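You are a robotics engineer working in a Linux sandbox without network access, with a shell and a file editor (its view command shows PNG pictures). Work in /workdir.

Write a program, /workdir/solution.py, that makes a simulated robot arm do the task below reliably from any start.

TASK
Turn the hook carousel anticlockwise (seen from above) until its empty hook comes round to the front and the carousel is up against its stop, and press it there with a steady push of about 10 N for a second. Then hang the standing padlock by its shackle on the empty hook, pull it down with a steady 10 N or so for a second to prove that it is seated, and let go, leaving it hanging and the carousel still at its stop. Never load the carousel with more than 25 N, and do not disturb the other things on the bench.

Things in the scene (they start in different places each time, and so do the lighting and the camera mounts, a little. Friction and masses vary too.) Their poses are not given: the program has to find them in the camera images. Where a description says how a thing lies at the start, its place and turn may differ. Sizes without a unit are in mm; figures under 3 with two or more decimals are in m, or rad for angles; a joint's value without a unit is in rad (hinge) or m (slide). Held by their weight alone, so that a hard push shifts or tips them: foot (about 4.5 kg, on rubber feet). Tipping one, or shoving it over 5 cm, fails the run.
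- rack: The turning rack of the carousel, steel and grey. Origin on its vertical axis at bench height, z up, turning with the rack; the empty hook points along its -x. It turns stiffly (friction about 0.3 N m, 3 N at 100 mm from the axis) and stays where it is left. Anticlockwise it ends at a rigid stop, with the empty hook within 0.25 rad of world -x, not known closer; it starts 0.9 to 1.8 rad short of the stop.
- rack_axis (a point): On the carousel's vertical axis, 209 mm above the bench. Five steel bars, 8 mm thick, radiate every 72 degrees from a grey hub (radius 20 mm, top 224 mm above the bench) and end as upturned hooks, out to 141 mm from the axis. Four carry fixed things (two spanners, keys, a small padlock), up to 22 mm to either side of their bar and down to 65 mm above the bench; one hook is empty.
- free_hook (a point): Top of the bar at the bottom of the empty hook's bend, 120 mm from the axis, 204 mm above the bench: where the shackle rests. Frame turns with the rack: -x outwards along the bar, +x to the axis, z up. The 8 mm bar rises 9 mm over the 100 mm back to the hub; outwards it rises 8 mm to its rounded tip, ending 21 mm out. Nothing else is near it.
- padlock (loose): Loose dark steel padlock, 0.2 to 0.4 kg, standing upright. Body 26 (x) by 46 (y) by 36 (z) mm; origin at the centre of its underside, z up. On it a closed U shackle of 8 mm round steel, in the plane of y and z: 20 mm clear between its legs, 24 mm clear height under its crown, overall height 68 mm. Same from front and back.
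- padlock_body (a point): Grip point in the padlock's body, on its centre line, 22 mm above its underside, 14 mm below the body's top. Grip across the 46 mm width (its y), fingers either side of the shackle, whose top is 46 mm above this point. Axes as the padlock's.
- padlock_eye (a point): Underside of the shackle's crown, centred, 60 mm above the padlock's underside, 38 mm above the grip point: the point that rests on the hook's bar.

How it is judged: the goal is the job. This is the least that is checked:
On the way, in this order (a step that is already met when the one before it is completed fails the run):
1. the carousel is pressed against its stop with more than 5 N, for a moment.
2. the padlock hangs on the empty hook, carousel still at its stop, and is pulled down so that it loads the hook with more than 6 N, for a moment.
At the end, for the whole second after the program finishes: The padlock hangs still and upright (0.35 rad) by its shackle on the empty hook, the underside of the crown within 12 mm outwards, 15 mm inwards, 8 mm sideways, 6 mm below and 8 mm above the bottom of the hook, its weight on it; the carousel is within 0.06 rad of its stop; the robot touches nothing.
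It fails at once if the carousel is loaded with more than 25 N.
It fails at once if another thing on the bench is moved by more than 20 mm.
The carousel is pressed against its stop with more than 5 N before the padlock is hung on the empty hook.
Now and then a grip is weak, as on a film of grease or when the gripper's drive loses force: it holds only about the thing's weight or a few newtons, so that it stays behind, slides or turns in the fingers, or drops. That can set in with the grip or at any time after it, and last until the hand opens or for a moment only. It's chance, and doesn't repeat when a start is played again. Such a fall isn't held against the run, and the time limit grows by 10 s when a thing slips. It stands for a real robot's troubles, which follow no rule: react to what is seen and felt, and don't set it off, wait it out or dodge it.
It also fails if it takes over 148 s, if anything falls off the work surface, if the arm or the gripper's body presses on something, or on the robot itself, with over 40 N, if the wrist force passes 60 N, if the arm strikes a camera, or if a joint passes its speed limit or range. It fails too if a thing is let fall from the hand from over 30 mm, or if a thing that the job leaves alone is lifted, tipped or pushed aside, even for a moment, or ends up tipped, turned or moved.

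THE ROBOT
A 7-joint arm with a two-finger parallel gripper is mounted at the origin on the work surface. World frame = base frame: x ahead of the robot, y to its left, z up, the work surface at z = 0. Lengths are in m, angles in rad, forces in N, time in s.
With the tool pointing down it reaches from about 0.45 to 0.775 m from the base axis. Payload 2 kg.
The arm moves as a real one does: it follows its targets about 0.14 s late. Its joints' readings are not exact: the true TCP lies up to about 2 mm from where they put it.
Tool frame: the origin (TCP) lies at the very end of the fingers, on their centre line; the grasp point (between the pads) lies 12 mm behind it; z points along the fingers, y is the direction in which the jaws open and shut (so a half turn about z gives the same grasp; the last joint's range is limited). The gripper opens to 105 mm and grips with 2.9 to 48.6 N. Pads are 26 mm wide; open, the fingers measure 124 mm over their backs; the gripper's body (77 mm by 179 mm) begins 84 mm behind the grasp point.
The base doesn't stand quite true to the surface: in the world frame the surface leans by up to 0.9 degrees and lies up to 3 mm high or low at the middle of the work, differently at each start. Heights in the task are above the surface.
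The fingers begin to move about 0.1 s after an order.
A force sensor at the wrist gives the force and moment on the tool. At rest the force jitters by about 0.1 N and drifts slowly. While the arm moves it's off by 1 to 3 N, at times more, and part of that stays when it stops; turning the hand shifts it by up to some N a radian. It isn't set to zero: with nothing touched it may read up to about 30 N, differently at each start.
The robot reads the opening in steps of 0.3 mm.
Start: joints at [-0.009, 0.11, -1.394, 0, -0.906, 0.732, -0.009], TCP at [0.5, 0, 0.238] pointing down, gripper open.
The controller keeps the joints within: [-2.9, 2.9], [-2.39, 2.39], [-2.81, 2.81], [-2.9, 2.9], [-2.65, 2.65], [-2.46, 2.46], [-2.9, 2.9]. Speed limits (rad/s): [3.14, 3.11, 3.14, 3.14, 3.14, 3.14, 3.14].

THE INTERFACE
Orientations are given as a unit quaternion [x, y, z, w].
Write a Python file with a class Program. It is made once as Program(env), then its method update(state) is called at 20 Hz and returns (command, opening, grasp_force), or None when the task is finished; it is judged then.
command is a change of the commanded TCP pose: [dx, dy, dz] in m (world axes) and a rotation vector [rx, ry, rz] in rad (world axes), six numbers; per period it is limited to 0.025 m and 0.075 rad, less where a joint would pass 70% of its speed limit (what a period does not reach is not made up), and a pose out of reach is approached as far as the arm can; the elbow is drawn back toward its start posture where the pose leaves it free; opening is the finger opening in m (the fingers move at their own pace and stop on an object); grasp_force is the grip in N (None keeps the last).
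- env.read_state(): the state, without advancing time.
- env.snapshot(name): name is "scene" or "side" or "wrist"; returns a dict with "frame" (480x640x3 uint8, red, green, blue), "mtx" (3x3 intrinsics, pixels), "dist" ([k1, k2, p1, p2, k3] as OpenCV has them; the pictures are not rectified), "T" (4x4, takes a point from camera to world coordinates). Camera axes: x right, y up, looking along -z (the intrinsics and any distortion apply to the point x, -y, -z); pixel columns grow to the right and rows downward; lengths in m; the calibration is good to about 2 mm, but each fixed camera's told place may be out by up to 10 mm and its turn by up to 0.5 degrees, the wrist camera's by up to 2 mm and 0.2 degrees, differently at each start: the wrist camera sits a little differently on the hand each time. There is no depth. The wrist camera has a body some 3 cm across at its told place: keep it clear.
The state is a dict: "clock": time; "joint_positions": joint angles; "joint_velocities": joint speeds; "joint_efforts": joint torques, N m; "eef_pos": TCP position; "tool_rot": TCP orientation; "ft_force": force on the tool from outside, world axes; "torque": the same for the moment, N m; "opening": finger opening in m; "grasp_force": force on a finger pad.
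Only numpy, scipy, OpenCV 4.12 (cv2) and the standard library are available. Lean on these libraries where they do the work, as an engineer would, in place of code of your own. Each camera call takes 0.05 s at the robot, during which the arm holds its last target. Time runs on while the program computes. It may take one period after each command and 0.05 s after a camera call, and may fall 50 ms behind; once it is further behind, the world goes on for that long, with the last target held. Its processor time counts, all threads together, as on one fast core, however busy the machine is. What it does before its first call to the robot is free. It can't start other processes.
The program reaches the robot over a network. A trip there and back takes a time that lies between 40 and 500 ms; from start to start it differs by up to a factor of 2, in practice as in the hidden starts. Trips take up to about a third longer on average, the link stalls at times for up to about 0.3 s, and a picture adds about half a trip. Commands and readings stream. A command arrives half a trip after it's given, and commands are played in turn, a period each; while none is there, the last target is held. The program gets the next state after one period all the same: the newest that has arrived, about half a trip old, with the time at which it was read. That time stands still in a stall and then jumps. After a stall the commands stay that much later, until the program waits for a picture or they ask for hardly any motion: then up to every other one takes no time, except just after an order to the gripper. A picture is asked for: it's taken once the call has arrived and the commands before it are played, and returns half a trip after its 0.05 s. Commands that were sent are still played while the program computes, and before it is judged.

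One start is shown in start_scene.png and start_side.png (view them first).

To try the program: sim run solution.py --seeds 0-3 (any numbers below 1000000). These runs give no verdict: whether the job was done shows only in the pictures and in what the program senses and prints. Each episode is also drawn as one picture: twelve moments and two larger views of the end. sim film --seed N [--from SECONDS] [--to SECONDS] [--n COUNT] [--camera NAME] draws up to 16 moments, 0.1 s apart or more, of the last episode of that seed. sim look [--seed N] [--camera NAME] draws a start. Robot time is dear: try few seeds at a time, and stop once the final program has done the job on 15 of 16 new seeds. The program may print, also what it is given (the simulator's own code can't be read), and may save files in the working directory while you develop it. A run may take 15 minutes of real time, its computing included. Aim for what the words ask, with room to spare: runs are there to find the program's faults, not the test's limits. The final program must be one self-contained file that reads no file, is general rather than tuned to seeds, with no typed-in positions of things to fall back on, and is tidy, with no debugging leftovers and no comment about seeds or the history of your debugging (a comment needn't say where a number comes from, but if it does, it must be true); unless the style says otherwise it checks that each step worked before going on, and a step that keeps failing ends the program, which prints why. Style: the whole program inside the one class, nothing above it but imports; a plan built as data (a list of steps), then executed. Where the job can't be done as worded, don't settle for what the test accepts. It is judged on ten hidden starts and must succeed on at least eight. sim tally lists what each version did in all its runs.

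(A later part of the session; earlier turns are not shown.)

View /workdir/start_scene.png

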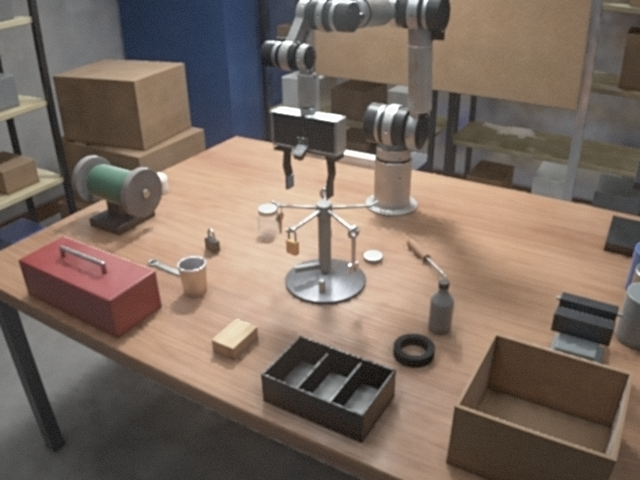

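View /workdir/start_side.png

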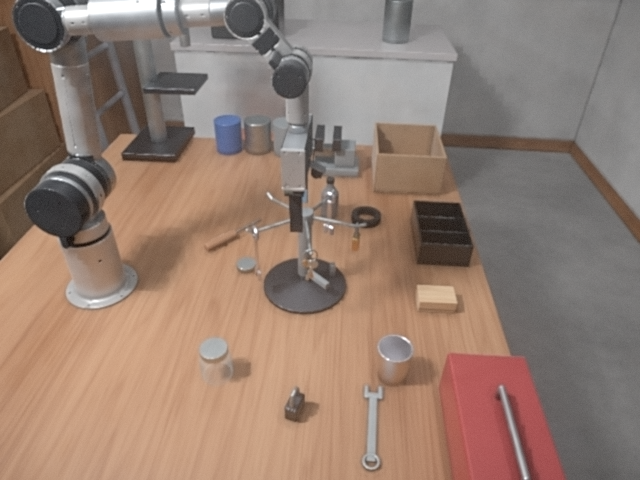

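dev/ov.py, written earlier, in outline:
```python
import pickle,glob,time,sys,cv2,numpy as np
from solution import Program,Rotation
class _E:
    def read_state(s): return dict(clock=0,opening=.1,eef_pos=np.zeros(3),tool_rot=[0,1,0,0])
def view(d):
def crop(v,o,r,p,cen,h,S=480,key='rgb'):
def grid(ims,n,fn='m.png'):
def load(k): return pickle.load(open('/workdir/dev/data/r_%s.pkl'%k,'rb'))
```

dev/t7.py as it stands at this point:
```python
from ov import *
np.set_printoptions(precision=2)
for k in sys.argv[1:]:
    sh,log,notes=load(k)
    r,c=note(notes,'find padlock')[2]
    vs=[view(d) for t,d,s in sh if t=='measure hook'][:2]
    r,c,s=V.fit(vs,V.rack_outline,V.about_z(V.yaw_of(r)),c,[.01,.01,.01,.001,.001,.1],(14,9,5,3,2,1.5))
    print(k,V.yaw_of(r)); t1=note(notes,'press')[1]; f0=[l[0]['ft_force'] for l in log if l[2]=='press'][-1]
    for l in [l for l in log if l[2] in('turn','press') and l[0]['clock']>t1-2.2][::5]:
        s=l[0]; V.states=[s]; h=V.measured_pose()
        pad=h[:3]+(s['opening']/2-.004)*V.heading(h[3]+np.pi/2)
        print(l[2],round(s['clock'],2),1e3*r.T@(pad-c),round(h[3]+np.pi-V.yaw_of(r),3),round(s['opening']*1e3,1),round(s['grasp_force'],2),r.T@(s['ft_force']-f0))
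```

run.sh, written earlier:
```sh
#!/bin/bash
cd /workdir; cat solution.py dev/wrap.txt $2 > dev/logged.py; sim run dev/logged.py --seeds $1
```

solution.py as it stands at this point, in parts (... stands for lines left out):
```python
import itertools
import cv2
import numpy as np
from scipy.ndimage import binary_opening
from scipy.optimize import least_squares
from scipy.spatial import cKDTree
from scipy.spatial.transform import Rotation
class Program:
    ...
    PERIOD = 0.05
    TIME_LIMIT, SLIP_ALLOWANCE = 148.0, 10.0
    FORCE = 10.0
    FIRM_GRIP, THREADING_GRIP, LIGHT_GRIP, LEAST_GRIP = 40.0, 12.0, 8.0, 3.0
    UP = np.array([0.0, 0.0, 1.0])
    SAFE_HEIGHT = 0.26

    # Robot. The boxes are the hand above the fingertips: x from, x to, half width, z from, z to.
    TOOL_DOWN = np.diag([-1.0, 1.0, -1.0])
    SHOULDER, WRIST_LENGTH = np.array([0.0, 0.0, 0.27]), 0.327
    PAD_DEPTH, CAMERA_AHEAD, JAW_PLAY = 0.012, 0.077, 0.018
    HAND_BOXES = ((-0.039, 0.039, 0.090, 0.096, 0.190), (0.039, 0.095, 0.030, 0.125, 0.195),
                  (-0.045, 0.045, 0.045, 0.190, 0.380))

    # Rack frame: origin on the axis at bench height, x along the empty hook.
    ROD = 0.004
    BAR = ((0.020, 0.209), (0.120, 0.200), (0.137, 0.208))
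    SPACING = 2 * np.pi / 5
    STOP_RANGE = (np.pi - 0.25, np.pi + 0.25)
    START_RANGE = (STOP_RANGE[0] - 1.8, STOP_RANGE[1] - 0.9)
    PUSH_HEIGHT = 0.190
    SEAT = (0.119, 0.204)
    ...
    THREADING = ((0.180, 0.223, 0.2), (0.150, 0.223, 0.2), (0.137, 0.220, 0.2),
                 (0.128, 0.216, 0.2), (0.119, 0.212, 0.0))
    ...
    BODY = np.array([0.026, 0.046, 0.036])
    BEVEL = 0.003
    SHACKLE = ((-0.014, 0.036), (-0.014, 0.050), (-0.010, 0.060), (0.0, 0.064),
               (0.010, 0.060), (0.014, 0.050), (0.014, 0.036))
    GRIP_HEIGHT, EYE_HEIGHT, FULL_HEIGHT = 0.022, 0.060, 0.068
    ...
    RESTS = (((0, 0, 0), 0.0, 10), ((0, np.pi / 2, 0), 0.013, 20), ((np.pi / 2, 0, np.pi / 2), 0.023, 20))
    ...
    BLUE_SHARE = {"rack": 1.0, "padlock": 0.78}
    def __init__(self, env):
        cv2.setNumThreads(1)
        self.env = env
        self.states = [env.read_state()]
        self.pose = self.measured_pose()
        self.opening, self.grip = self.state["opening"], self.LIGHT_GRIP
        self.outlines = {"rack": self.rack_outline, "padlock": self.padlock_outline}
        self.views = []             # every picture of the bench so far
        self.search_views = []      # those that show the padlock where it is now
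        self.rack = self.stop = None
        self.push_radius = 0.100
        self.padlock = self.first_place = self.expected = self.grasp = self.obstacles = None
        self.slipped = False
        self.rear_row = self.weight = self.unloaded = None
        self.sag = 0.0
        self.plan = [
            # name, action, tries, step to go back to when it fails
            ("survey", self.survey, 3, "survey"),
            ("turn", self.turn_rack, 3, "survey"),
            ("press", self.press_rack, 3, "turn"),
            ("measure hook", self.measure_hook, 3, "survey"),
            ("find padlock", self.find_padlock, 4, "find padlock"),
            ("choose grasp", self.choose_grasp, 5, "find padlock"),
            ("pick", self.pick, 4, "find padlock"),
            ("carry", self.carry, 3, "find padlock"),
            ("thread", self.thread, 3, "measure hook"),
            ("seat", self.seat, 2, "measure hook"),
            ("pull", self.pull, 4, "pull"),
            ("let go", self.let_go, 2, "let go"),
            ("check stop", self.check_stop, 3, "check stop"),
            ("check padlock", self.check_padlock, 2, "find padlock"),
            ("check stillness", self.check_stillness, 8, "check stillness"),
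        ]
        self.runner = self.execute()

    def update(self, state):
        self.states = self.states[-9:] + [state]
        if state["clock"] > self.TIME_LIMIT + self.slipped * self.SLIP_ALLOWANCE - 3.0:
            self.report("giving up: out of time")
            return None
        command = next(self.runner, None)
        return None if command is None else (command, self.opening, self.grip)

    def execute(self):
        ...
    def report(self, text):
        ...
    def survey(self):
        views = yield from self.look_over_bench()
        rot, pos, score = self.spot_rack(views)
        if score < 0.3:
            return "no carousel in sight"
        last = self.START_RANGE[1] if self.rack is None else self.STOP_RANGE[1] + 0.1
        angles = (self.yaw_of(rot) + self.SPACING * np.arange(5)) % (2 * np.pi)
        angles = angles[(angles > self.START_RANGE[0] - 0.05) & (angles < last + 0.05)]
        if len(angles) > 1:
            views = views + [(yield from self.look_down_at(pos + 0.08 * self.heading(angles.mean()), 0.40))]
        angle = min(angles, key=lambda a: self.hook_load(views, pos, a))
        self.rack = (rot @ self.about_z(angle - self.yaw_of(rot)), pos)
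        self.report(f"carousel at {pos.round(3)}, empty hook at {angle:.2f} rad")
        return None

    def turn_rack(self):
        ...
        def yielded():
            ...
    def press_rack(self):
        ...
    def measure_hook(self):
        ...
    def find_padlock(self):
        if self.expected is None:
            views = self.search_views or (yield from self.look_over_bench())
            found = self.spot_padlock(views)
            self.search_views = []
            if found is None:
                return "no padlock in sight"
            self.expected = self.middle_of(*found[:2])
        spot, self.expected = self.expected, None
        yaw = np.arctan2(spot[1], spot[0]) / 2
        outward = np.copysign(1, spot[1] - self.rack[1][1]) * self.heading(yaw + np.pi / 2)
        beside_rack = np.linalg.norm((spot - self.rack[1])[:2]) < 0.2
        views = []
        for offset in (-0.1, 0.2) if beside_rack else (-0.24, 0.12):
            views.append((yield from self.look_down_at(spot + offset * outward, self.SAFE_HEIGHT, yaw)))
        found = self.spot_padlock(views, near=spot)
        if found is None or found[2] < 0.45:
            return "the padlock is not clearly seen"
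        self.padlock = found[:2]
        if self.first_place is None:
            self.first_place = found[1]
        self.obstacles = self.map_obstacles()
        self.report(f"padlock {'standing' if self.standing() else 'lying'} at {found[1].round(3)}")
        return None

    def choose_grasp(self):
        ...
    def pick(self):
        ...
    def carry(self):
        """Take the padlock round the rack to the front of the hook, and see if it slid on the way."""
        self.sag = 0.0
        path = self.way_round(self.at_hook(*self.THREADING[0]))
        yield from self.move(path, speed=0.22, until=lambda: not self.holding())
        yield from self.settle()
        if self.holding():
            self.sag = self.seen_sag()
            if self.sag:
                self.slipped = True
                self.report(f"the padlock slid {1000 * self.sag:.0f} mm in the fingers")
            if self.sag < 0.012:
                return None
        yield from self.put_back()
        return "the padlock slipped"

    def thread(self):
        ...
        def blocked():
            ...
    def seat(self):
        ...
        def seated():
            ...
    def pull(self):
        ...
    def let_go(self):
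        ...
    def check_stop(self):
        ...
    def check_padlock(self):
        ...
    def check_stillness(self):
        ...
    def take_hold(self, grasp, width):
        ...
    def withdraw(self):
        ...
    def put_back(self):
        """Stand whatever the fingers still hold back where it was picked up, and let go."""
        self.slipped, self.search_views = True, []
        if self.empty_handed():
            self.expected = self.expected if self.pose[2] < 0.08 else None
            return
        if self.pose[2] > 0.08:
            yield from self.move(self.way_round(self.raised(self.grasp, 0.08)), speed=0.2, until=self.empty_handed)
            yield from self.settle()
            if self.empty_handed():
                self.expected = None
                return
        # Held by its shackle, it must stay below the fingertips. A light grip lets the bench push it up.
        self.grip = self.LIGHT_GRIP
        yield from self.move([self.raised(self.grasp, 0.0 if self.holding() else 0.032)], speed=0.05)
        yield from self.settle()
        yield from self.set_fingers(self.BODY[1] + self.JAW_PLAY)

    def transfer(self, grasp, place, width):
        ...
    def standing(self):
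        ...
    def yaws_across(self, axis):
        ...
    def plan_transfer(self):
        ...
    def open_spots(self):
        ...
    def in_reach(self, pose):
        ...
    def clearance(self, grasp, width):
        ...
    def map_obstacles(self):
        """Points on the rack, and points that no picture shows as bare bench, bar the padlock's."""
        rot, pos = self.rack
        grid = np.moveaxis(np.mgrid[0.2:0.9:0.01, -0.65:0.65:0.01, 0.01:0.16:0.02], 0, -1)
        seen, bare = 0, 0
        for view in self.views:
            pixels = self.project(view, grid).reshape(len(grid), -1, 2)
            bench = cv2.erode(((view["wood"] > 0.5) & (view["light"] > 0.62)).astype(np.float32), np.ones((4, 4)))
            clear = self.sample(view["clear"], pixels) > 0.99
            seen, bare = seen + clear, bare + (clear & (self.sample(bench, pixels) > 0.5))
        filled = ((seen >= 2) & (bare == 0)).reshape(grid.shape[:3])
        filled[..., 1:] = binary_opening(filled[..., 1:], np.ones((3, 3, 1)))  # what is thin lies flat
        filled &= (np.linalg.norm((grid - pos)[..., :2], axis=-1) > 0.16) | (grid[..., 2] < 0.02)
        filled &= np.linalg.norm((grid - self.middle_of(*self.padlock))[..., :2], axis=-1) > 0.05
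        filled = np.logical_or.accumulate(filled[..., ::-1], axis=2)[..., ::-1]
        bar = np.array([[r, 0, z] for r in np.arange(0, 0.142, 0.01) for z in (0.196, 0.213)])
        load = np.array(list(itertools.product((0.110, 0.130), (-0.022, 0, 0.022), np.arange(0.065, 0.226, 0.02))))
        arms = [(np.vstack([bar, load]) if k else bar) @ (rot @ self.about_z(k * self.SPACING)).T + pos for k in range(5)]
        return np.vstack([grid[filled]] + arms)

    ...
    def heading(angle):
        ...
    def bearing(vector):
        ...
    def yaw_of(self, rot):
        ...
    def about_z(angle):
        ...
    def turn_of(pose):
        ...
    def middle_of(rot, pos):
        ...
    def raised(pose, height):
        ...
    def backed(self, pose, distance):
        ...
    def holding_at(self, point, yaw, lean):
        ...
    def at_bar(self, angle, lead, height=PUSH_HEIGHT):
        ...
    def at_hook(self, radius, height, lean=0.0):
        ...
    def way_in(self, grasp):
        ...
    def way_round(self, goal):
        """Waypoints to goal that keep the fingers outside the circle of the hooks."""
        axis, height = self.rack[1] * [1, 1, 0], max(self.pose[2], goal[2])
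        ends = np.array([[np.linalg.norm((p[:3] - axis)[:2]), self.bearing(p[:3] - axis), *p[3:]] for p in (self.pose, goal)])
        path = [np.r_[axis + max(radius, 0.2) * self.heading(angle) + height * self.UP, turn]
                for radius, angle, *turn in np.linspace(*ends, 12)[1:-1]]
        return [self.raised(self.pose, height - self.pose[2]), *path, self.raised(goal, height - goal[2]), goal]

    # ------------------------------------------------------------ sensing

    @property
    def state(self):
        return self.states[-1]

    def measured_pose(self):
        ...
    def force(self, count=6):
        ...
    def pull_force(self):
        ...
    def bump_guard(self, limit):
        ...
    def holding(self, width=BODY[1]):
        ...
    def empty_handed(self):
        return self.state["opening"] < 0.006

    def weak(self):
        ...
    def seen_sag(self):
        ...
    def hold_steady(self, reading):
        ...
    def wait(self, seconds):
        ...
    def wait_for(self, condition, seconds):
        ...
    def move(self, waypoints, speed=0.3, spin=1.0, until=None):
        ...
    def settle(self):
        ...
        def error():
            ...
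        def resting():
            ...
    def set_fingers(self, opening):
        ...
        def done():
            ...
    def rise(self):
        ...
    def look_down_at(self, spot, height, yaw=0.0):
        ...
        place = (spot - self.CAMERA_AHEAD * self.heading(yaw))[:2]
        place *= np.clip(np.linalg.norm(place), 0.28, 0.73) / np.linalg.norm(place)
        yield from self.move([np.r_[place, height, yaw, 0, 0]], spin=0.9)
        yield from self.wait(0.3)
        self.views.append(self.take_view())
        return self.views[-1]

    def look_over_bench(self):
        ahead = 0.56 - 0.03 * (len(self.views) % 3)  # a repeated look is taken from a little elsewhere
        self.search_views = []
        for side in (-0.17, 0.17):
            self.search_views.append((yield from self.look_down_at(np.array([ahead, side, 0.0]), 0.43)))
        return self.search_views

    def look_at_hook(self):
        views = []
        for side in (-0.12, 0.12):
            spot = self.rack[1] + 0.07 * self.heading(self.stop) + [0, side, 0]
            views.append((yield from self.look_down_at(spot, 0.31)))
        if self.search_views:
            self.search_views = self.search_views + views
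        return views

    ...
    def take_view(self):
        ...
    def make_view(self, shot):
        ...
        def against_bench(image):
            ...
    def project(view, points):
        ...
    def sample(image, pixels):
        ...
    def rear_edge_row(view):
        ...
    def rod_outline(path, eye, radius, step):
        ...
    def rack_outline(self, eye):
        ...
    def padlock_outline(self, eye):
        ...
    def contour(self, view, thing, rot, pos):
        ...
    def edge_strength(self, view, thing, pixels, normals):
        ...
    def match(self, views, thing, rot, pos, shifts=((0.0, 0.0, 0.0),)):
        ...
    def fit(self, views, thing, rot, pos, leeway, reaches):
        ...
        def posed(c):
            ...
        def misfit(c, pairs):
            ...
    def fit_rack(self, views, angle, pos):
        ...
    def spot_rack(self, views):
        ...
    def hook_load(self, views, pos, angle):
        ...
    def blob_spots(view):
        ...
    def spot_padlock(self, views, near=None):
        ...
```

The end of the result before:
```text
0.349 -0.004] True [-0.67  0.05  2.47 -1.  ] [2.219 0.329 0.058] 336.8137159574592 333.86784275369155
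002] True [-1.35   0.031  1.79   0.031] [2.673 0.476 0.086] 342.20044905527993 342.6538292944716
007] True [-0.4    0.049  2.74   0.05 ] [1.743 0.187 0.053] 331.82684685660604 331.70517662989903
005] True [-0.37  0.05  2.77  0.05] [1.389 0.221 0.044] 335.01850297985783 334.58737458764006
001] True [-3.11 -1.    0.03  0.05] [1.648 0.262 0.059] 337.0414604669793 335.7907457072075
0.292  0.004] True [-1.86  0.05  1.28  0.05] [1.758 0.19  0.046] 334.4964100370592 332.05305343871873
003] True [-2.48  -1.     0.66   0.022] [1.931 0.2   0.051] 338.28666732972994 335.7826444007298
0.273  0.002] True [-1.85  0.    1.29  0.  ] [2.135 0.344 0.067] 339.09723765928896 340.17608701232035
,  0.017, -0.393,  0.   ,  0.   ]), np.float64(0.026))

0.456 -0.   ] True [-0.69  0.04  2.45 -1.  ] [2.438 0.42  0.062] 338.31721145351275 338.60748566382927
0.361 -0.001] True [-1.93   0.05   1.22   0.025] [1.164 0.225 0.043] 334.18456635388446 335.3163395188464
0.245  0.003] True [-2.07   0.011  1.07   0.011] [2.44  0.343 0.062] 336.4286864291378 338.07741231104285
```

```bash
cd /workdir; mkdir -p dev/old; cp dev/data/r_* dev/old/; (cat dev/hack.txt; echo "_MODES={380532:('carry',45,'drop'),314370:('pull',1,'weak'),111627:('carry',30,1)}") > dev/h.txt; dev/run.sh 11,14,15 dev/h.txt | grep -v printed
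```

```text
seed 11: ran (98.66 s, 10.44 s of it while the program computed)
  peaks (forces smoothed over 0.04 s; joint_speed as a share of its limit): {'wrist_N': 11.83, 'joint_speed': 0.35}
    /workdir/dev/data/r_380532.pkl
       6.2 s  carousel at [ 0.556  0.106 -0.003], empty hook at 1.24 rad
      18.3 s  stop felt at 2.88 rad
      23.4 s  pressed against the stop with 10.0 N
      33.6 s  padlock standing at [ 0.437 -0.456  0.001]
       INJECT ('carry', 45, 'drop') 44.3583 [ 0.244 -0.183  0.171 -0.513  0.077  0.   ]
      46.4 s  'carry': the padlock slipped; back to 'find padlock'
      57.0 s  'find padlock': the padlock is not clearly seen; back to 'find padlock'
      70.3 s  'find padlock': the padlock is not clearly seen; back to 'find padlock'
      84.1 s  'find padlock': the padlock is not clearly seen; back to 'find padlock'
      96.2 s  giving up, 'find padlock' keeps failing: the padlock is not clearly seen
seed 14: ran (93.71 s, 1.94 s of it while the program computed)
  peaks (forces smoothed over 0.04 s; joint_speed as a share of its limit): {'wrist_N': 12.31, 'joint_speed': 0.39}
    /workdir/dev/data/r_314370.pkl
       4.5 s  carousel at [ 0.531 -0.082  0.003], empty hook at 2.10 rad
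      17.9 s  stop felt at 3.32 rad
      23.0 s  pressed against the stop with 10.0 N
      31.9 s  padlock standing at [ 0.591 -0.272  0.004]
      46.3 s  'choose grasp': the padlock had to be moved first; back to 'find padlock'
      50.5 s  padlock standing at [ 0.454 -0.422  0.004]
       INJECT ('pull', 1, 'weak') 71.5917 [ 0.414 -0.104  0.154  0.183  0.     0.   ]
      80.0 s  'pull': the grip did not hold a steady pull; back to 'pull'
      84.0 s  pulled down with 9.8 N
      89.4 s  padlock hangs [-0.7 -0.1 -0. ] mm from the bottom of the hook
      91.6 s  done: the padlock hangs still on the hook and the carousel is at its stop
seed 15: ran (90.87 s, 10.91 s of it while the program computed)
  peaks (forces smoothed over 0.04 s; joint_speed as a share of its limit): {'wrist_N': 11.43, 'joint_speed': 0.46}
    /workdir/dev/data/r_111627.pkl
       4.2 s  carousel at [0.501 0.071 0.   ], empty hook at 1.63 rad
      15.2 s  stop felt at 2.93 rad
      20.2 s  pressed against the stop with 9.9 N
      29.4 s  padlock standing at [ 0.466 -0.349 -0.004]
       INJECT ('carry', 30, 1) 38.9 [ 0.33  -0.252  0.174 -0.563  0.047  0.   ]
      40.6 s  'carry': the padlock slipped; back to 'find padlock'
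      51.3 s  'find padlock': the padlock is not clearly seen; back to 'find padlock'
      63.5 s  'find padlock': the padlock is not clearly seen; back to 'find padlock'
      75.6 s  'find padlock': the padlock is not clearly seen; back to 'find padlock'
      88.1 s  giving up, 'find padlock' keeps failing: the padlock is not clearly seen
seed 11 drawn, picture: /workdir/pics/film_25_11.png
seed 14 drawn, picture: /workdir/pics/film_25_14.png
seed 15 drawn, picture: /workdir/pics/film_25_15.png
3 run
```

```bash
cd /workdir/dev; cat > sh.py <<'E'
from ov import *
ims=[]
for k in sys.argv[2:]:
    sh,log,notes=load(k)
    a,b=map(int,sys.argv[1].split(':'))
    for t,d,s in [x for x in sh if x[0]=='find padlock'][a:b]:
        im=d['frame'][:400,:,::-1].copy(); cv2.putText(im,'%.1f %s'%(s['clock'],d['T'][:3,3].round(2)),(5,15),0,.5,(0,255,0)); ims.append(im)
grid(ims,3)
E
python3 sh.py 2:8 380532 111627; python3 t7.py 380532 111627 | grep press | cut -c1-100
```

View /workdir/dev/m.png

View /workdir/pics/film_25_11.png

```text
Traceback (most recent call last):
  File "/workdir/dev/t7.py", line 7, in <module>
    r,c,s=V.fit(vs,V.rack_outline,V.about_z(V.yaw_of(r)),c,[.01,.01,.01,.001,.001,.1],(14,9,5,3,2,1.5))
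          ~~~~~^^^^^^^^^^^^^^^^^^^^^^^^^^^^^^^^^^^^^^^^^^^^^^^^^^^^^^^^^^^^^^^^^^^^^^^^^^^^^^^^^^^^^^^^
  File "/workdir/solution.py", line 872, in fit
    points, pixels, normals = self.contour(view, thing, *posed(change))
                              ~~~~~~~~~~~~^^^^^^^^^^^^^^^^^^^^^^^^^^^^^
  File "/workdir/solution.py", line 828, in contour
    points, tangents = self.outlines[thing](rot.T @ (view["eye"] - pos))
                       ~~~~~~~~~~~~~^^^^^^^
KeyError: <bound method Program.rack_outline of <solution.Program object at 0x7f17eb3ee900>>
```

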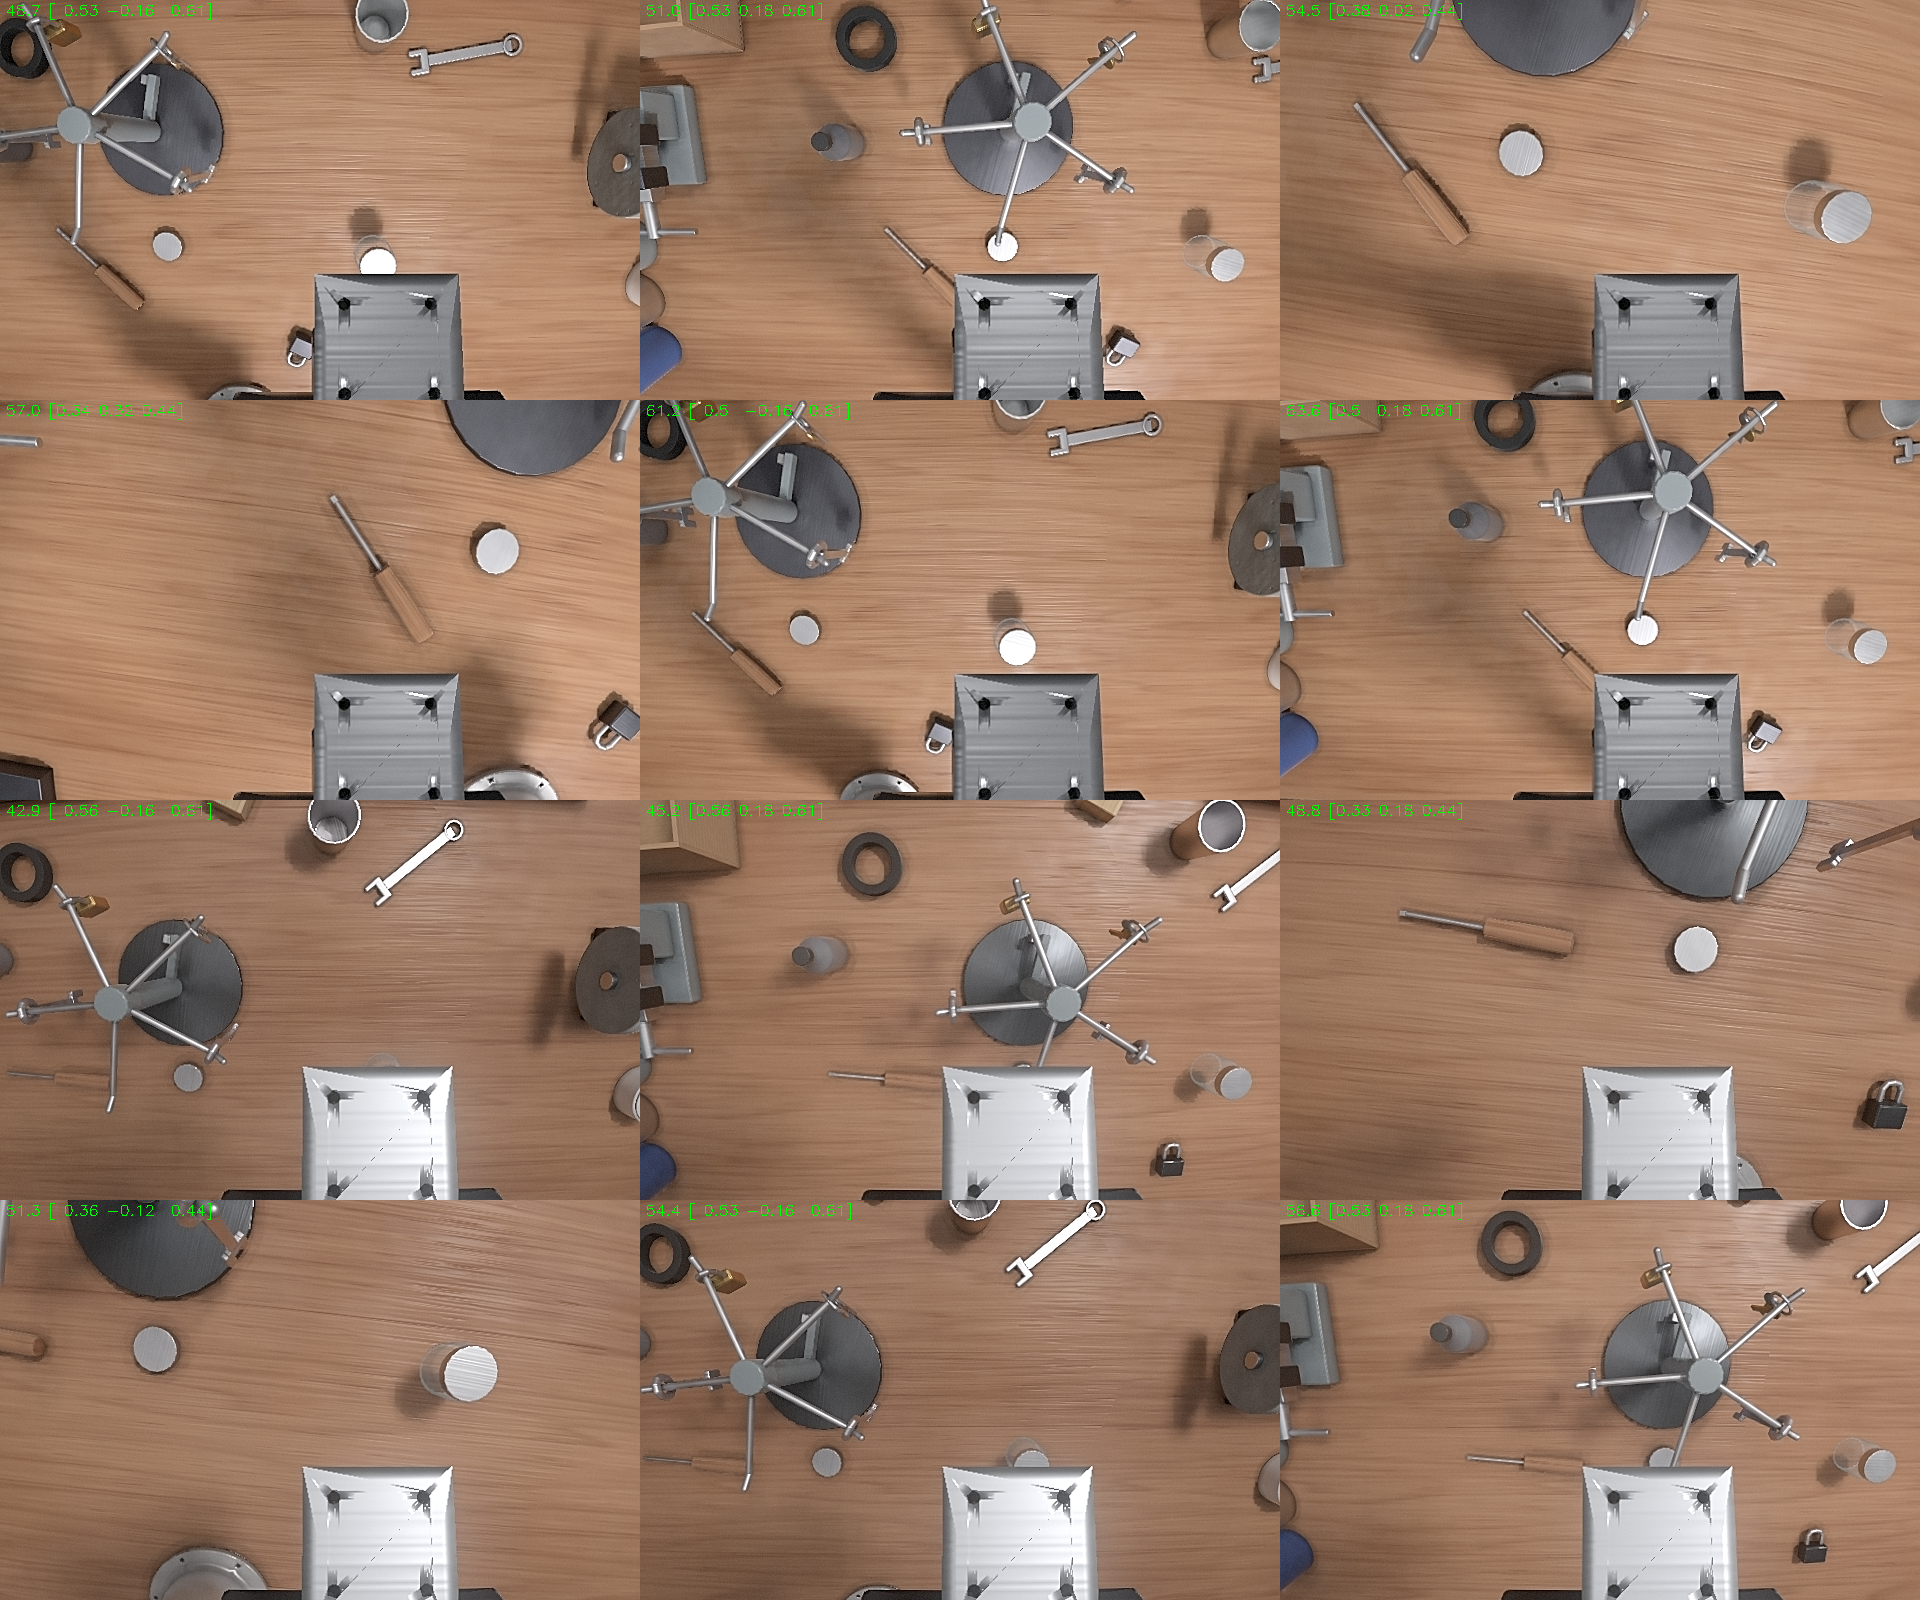

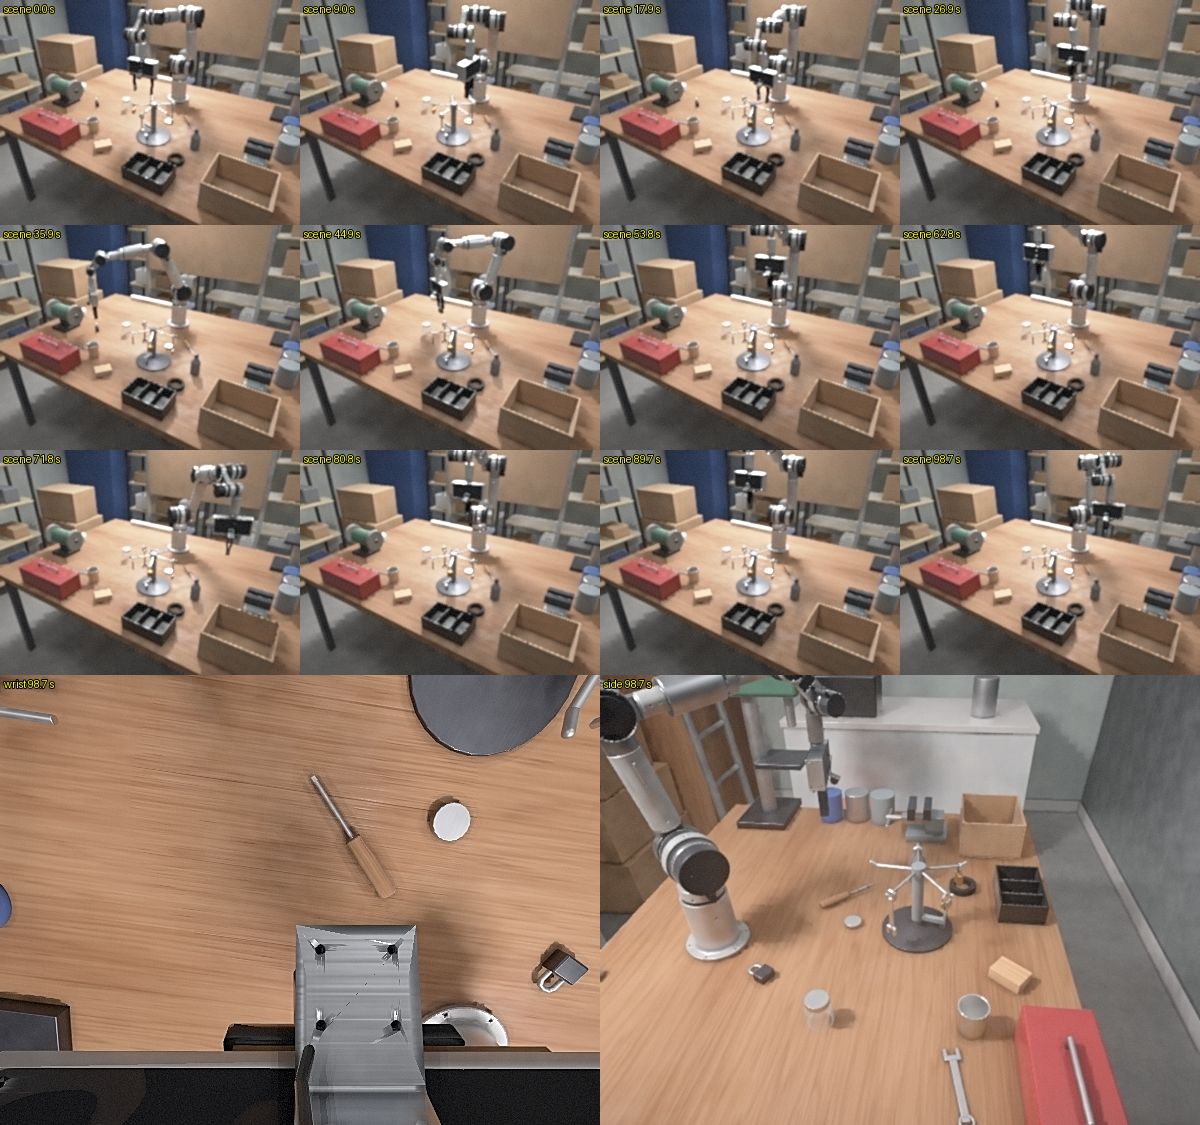

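```bash
cd /workdir; python3 - <<'E'
s=open('solution.py').read()
def R(a,b):
    global s
    assert s.count(a)==1,(a,s.count(a)); s=s.replace(a,b)
i=s.index("        axis, height = self.rack[1] * [1, 1, 0]"); j=s.index("    # ------------------------------------------------------------ sensing")
s=s[:i]+'''        axis, height = self.rack[1][:2], max(self.pose[2], goal[2])
        path = np.linspace(self.raised(self.pose, height - self.pose[2]), self.raised(goal, height - goal[2]), 16)
        offsets = path[1:-1, :2] - axis
        path[1:-1, :2] = axis + offsets * np.maximum(1, 0.195 / np.linalg.norm(offsets, axis=1, keepdims=True))
        return [*path, goal]

'''+s[j:]
i=s.index("    def look_over_bench"); j=s.index("    def look_at_hook")
s=s[:i]+'''    def look_over_bench(self, middle=None):
        if middle is None:  # a repeated look is taken from a little elsewhere
            middle = np.array([0.56 - 0.04 * (len(self.views) % 3), 0.0, 0.0])
        views = []
        for side in (-0.17, 0.17):
            views.append((yield from self.look_down_at(middle + [0, side, 0], 0.43)))
        return views

'''+s[j:]
R('''        views = yield from self.look_over_bench()
        rot''','''        views = self.search_views = yield from self.look_over_bench()
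        rot''')
R('''            views = self.search_views or (yield from self.look_over_bench())
            found = self.spot_padlock(views)
            self.search_views = []
            if found is None:
''','''            views = self.search_views or (yield from self.look_over_bench(self.lost_at))
            found = self.spot_padlock(views)
            self.search_views, self.lost_at = [], None
            if found is None or found[2] < 0.4:
''')
R('''        self.slipped = False
''','''        self.slipped, self.lost_at = False, None
''')
R('''        self.states = self.states[-9:] + [state]
''','''        if self.state["opening"] >= self.SHUT > state["opening"] and self.grip > self.LIGHT_GRIP:
            self.lost_at = np.array(state["eef_pos"])  # the fingers have just closed on nothing
        self.states = self.states[-9:] + [state]
''')
R('''return self.state["opening"] < 0.006''','''return self.state["opening"] < self.SHUT''')
R("PAD_DEPTH, CAMERA_AHEAD, JAW_PLAY = 0.012, 0.077, 0.018","PAD_DEPTH, CAMERA_AHEAD, JAW_PLAY, SHUT = 0.012, 0.077, 0.018, 0.006")
R('''        self.slipped, self.search_views = True, []
        if self.empty_handed():
            self.expected = self.expected if self.pose[2] < 0.08 else None
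            return
        if self.pose[2] > 0.08:
            yield from self.move(self.way_round(self.raised(self.grasp, 0.08)), speed=0.2, until=self.empty_handed)
            yield from self.settle()
            if self.empty_handed():
                self.expected = None
                return
''','''        self.slipped, self.search_views = True, []
        if self.pose[2] > 0.08 and not self.empty_handed():
            yield from self.move(self.way_round(self.raised(self.grasp, 0.08)), speed=0.2, until=self.empty_handed)
            yield from self.settle()
        if self.empty_handed():
            self.expected, self.grip = None, self.LIGHT_GRIP
            return
''')
R('''        return np.vstack([grid[filled]] + arms)''','''        base = [0.09 * self.heading(a) + z * self.UP for a in np.arange(0, 6.2, 0.3) for z in np.arange(0, 0.36, 0.04)]
        return np.vstack([grid[filled], *arms, base])''')
R('"""Points on the rack, and points that no','"""Points on the rack and the arm\'s base, and those that no')
R('''picture shows as bare bench, bar the padlock's."""''','''picture shows as bare bench."""''')
R("speed=0.22, until","speed=0.2, until")
open('solution.py','w').write(s)
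E
cat >> dev/hack.txt <<'E'
    def carry(s):
        mode=_MODES[int(abs(s._log[0][0]['ft_force'][0])*1e5)]
        if mode[0]=='slide' and not s._done:
            s._done=True; print('   INJECT',mode); s.grip=8
            yield from s.move([s.grasp],speed=.05); yield from s.settle(); yield from s.set_fingers(.06)
            yield from s.move([s.raised(s.grasp,mode[1])],speed=.05); yield from s.settle(); yield from s.set_fingers(0); s.grip=40
            yield from s.wait(.3); yield from s.move([s.raised(s.grasp,.06)],speed=.05)
        return (yield from super().carry())
E
sed -i "s/V.rack_outline/'rack'/" dev/t7.py; (cd dev; python3 t7.py 380532 111627 | grep press | cut -c1-100)
(cat dev/hack.txt; echo "_MODES={380532:('carry',45,'drop'),278924:('slide',.008,0),111627:('carry',30,'drop'),163340:('thread',8,'drop')}") > dev/h.txt; dev/run.sh 10,11,15,16 dev/h.txt | grep -v printed
```

```text
press 18.43 [101.03  -4.53 190.1 ] 0.085 59.4 0.0 [-0.35  0.04 -0.14]
press 18.68 [101.03  -4.48 190.11] 0.085 59.4 0.0 [-0.45 -0.18 -0.19]
press 18.93 [100.85  -4.35 190.15] 0.059 59.4 0.0 [-0.6   0.62 -0.09]
press 19.18 [101.   -10.99 192.39] -0.017 59.4 0.0 [-0.3  -0.28  0.16]
press 19.43 [101.06  -6.45 192.47] -0.03 41.7 0.0 [-0.3  -0.28 -0.47]
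press 19.68 [100.91  -6.3  192.36] -0.029 39.9 0.0 [-0.39 -0.17  0.02]
press 19.93 [100.26  -6.92 192.5 ] -0.029 39.9 0.0 [-0.27 -0.18 -0.24]
press 20.18 [100.2   -3.59 192.52] -0.028 33.0 0.0 [-0.28 -0.07  0.09]
press 20.43 [100.14  -1.49 192.59] -0.027 26.9 3.02 [ 0.91 -6.04 -1.62]
press 20.68 [100.15  -1.43 192.5 ] -0.027 26.6 3.03 [ 1.76 -6.28  0.26]
press 20.93 [100.09  -1.44 192.39] -0.027 26.4 3.04 [ 3.23 -5.94  3.66]
press 21.18 [ 99.9   -1.46 192.3 ] -0.027 26.1 3.04 [ 3.85 -6.29  4.01]
press 21.43 [ 99.88  -1.21 192.34] -0.026 24.8 5.12 [  4.62 -10.72   3.89]
press 21.68 [ 99.87  -1.23 192.38] -0.026 24.3 5.06 [  4.51 -10.31   3.13]
press 21.93 [ 99.89  -1.22 192.36] -0.026 24.3 5.06 [  4.51 -10.37   3.11]
press 22.18 [ 99.87  -1.21 192.35] -0.026 24.3 5.06 [  4.56 -10.27   3.3 ]
press 22.43 [ 99.9   -1.21 192.33] -0.026 24.3 5.06 [  4.4  -10.22   3.17]
press 22.68 [ 99.88  -1.23 192.35] -0.026 24.3 5.06 [  4.45 -10.16   3.32]
press 22.93 [ 99.88  -1.2  192.33] -0.026 24.3 5.06 [  4.48 -10.22   3.2 ]
press 23.18 [ 99.87  -1.21 192.37] -0.026 24.3 5.06 [  4.58 -10.3    3.08]
press 15.29 [100.35  -1.67 191.01] 0.115 57.3 0.0 [ 0.12 -0.09 -0.  ]
press 15.54 [100.45  -1.61 191.01] 0.115 57.3 0.0 [-0.16 -0.32  0.26]
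press 15.8 [100.68  -2.98 191.01] 0.068 57.3 0.0 [ 0.35 -0.35  0.41]
press 16.05 [101.4   -8.14 192.66] 0.016 54.5 0.0 [ 0.17 -0.15  0.55]
press 16.29 [100.74  -2.88 192.84] 0.014 40.2 0.0 [-0.04 -0.33 -0.17]
press 16.54 [100.73  -3.38 192.83] 0.015 39.9 0.0 [ 0.04 -0.25  0.18]
press 16.8 [100.71  -3.55 192.87] 0.016 39.9 0.0 [-0.01 -0.16  0.26]
press 17.05 [100.62   1.2  192.89] 0.016 30.5 0.0 [0.19 0.   0.19]
press 17.3 [100.63   2.28 192.92] 0.016 27.1 3.01 [-1.04 -5.84 -2.11]
press 17.55 [100.58   2.35 192.93] 0.016 26.9 3.0 [-0.01 -6.1  -2.1 ]
press 17.79 [100.56   2.33 192.76] 0.016 26.9 2.98 [ 2.06 -6.14  4.19]
press 18.05 [100.41   2.27 192.68] 0.016 26.9 2.98 [ 2.4  -6.05  4.56]
press 18.3 [100.38   2.45 192.7 ] 0.017 25.6 5.01 [  3.52 -10.21   4.62]
press 18.53 [100.38   2.4  192.69] 0.017 25.3 4.97 [  3.68 -10.08   4.15]
press 18.79 [100.38   2.4  192.71] 0.017 25.3 4.97 [  3.75 -10.07   4.  ]
press 19.04 [100.36   2.41 192.71] 0.017 25.3 4.97 [  3.81 -10.19   4.29]
press 19.29 [100.35   2.42 192.71] 0.017 25.3 4.97 [ 3.83 -9.92  4.3 ]
press 19.54 [100.36   2.42 192.71] 0.017 25.3 4.97 [  3.74 -10.18   4.17]
press 19.8 [100.37   2.39 192.72] 0.017 25.3 4.97 [  3.78 -10.16   4.31]
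press 20.05 [100.3    1.38 192.63] 0.017 28.2 0.0 [-0.05  0.2   0.01]
seed 10: ran (156.46 s, 6.84 s of it while the program computed)
  peaks (forces smoothed over 0.04 s; joint_speed as a share of its limit): {'wrist_N': 46.43, 'joint_speed': 0.4}
    /workdir/dev/data/r_163340.pkl
       4.3 s  carousel at [ 0.634 -0.049  0.001], empty hook at 1.63 rad
      16.9 s  stop felt at 2.98 rad
      22.8 s  pressed against the stop with 10.0 N
      32.4 s  padlock standing at [0.46  0.396 0.005]
       INJECT ('thread', 8, 'drop') 47.675 [ 0.458 -0.018  0.175 -0.172  0.2    0.   ]
      50.3 s  'thread': the shackle did not pass freely over the tip; back to 'measure hook'
      59.6 s  'find padlock': no padlock in sight; back to 'find padlock'
      74.4 s  padlock lying at [0.393 0.015 0.018]
      91.3 s  'choose grasp': the padlock had to be moved first; back to 'find padlock'
      96.2 s  padlock lying at [0.489 0.384 0.016]
     114.9 s  'choose grasp': the padlock had to be moved first; back to 'find padlock'
     120.1 s  padlock standing at [0.467 0.405 0.005]
     145.3 s  pulled down with 10.4 N
     151.2 s  padlock hangs [-2.3 -1.2  1.4] mm from the bottom of the hook
     154.1 s  done: the padlock hangs still on the hook and the carousel is at its stop
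seed 11: ran (143.99 s, 6.38 s of it while the program computed)
  peaks (forces smoothed over 0.04 s; joint_speed as a share of its limit): {'wrist_N': 11.95, 'joint_speed': 0.45}
    /workdir/dev/data/r_380532.pkl
       5.9 s  carousel at [ 0.556  0.106 -0.003], empty hook at 1.24 rad
      18.0 s  stop felt at 2.89 rad
      23.4 s  pressed against the stop with 10.0 N
      34.4 s  padlock standing at [ 0.437 -0.456  0.001]
       INJECT ('carry', 45, 'drop') 45.4417 [ 0.405 -0.158  0.171 -0.465  0.098  0.   ]
      47.1 s  'carry': the padlock slipped; back to 'find padlock'
      58.1 s  padlock lying at [ 0.366 -0.093  0.012]
      74.0 s  'choose grasp': the padlock had to be moved first; back to 'find padlock'
      78.4 s  padlock lying at [ 0.382 -0.445  0.013]
      96.0 s  'choose grasp': the padlock had to be moved first; back to 'find padlock'
     100.6 s  padlock standing at [ 0.462 -0.404  0.   ]
     127.0 s  'pull': the grip did not hold a steady pull; back to 'pull'
     133.9 s  pulled down with 10.1 N
     139.8 s  padlock hangs [-2.   0.3  0.6] mm from the bottom of the hook
     141.9 s  done: the padlock hangs still on the hook and the carousel is at its stop
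seed 15: ran (89.06 s, 11.16 s of it while the program computed)
  peaks (forces smoothed over 0.04 s; joint_speed as a share of its limit): {'wrist_N': 11.44, 'joint_speed': 0.38}
    /workdir/dev/data/r_111627.pkl
       4.0 s  carousel at [0.501 0.071 0.   ], empty hook at 1.63 rad
      15.3 s  stop felt at 2.93 rad
      20.2 s  pressed against the stop with 9.9 N
      29.8 s  padlock standing at [ 0.466 -0.35  -0.004]
       INJECT ('carry', 30, 'drop') 39.2667 [ 0.423 -0.215  0.174 -0.539  0.058  0.   ]
      40.8 s  'carry': the padlock slipped; back to 'find padlock'
      50.9 s  'find padlock': the padlock is not clearly seen; back to 'find padlock'
      64.1 s  'find padlock': the padlock is not clearly seen; back to 'find padlock'
      75.2 s  'find padlock': the padlock is not clearly seen; back to 'find padlock'
      86.8 s  giving up, 'find padlock' keeps failing: the padlock is not clearly seen
seed 16: ran (73.05 s, 2.39 s of it while the program computed)
  peaks (forces smoothed over 0.04 s; joint_speed as a share of its limit): {'wrist_N': 12.14, 'joint_speed': 0.44}
    /workdir/dev/data/r_278924.pkl
       4.4 s  carousel at [0.623 0.04  0.005], empty hook at 1.83 rad
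      16.6 s  stop felt at 3.06 rad
      21.9 s  pressed against the stop with 10.1 N
      31.3 s  padlock standing at [0.499 0.247 0.003]
       INJECT ('slide', 0.008, 0)
      48.8 s  the padlock slid 11 mm in the fingers
      62.9 s  pulled down with 10.6 N
      68.5 s  padlock hangs [-1.4 -0.3  0.6] mm from the bottom of the hook
      70.9 s  done: the padlock hangs still on the hook and the carousel is at its stop
seed 10 drawn, picture: /workdir/pics/film_29_10.png
seed 11 drawn, picture: /workdir/pics/film_29_11.png
seed 15 drawn, picture: /workdir/pics/film_29_15.png
seed 16 drawn, picture: /workdir/pics/film_29_16.png
4 run
```

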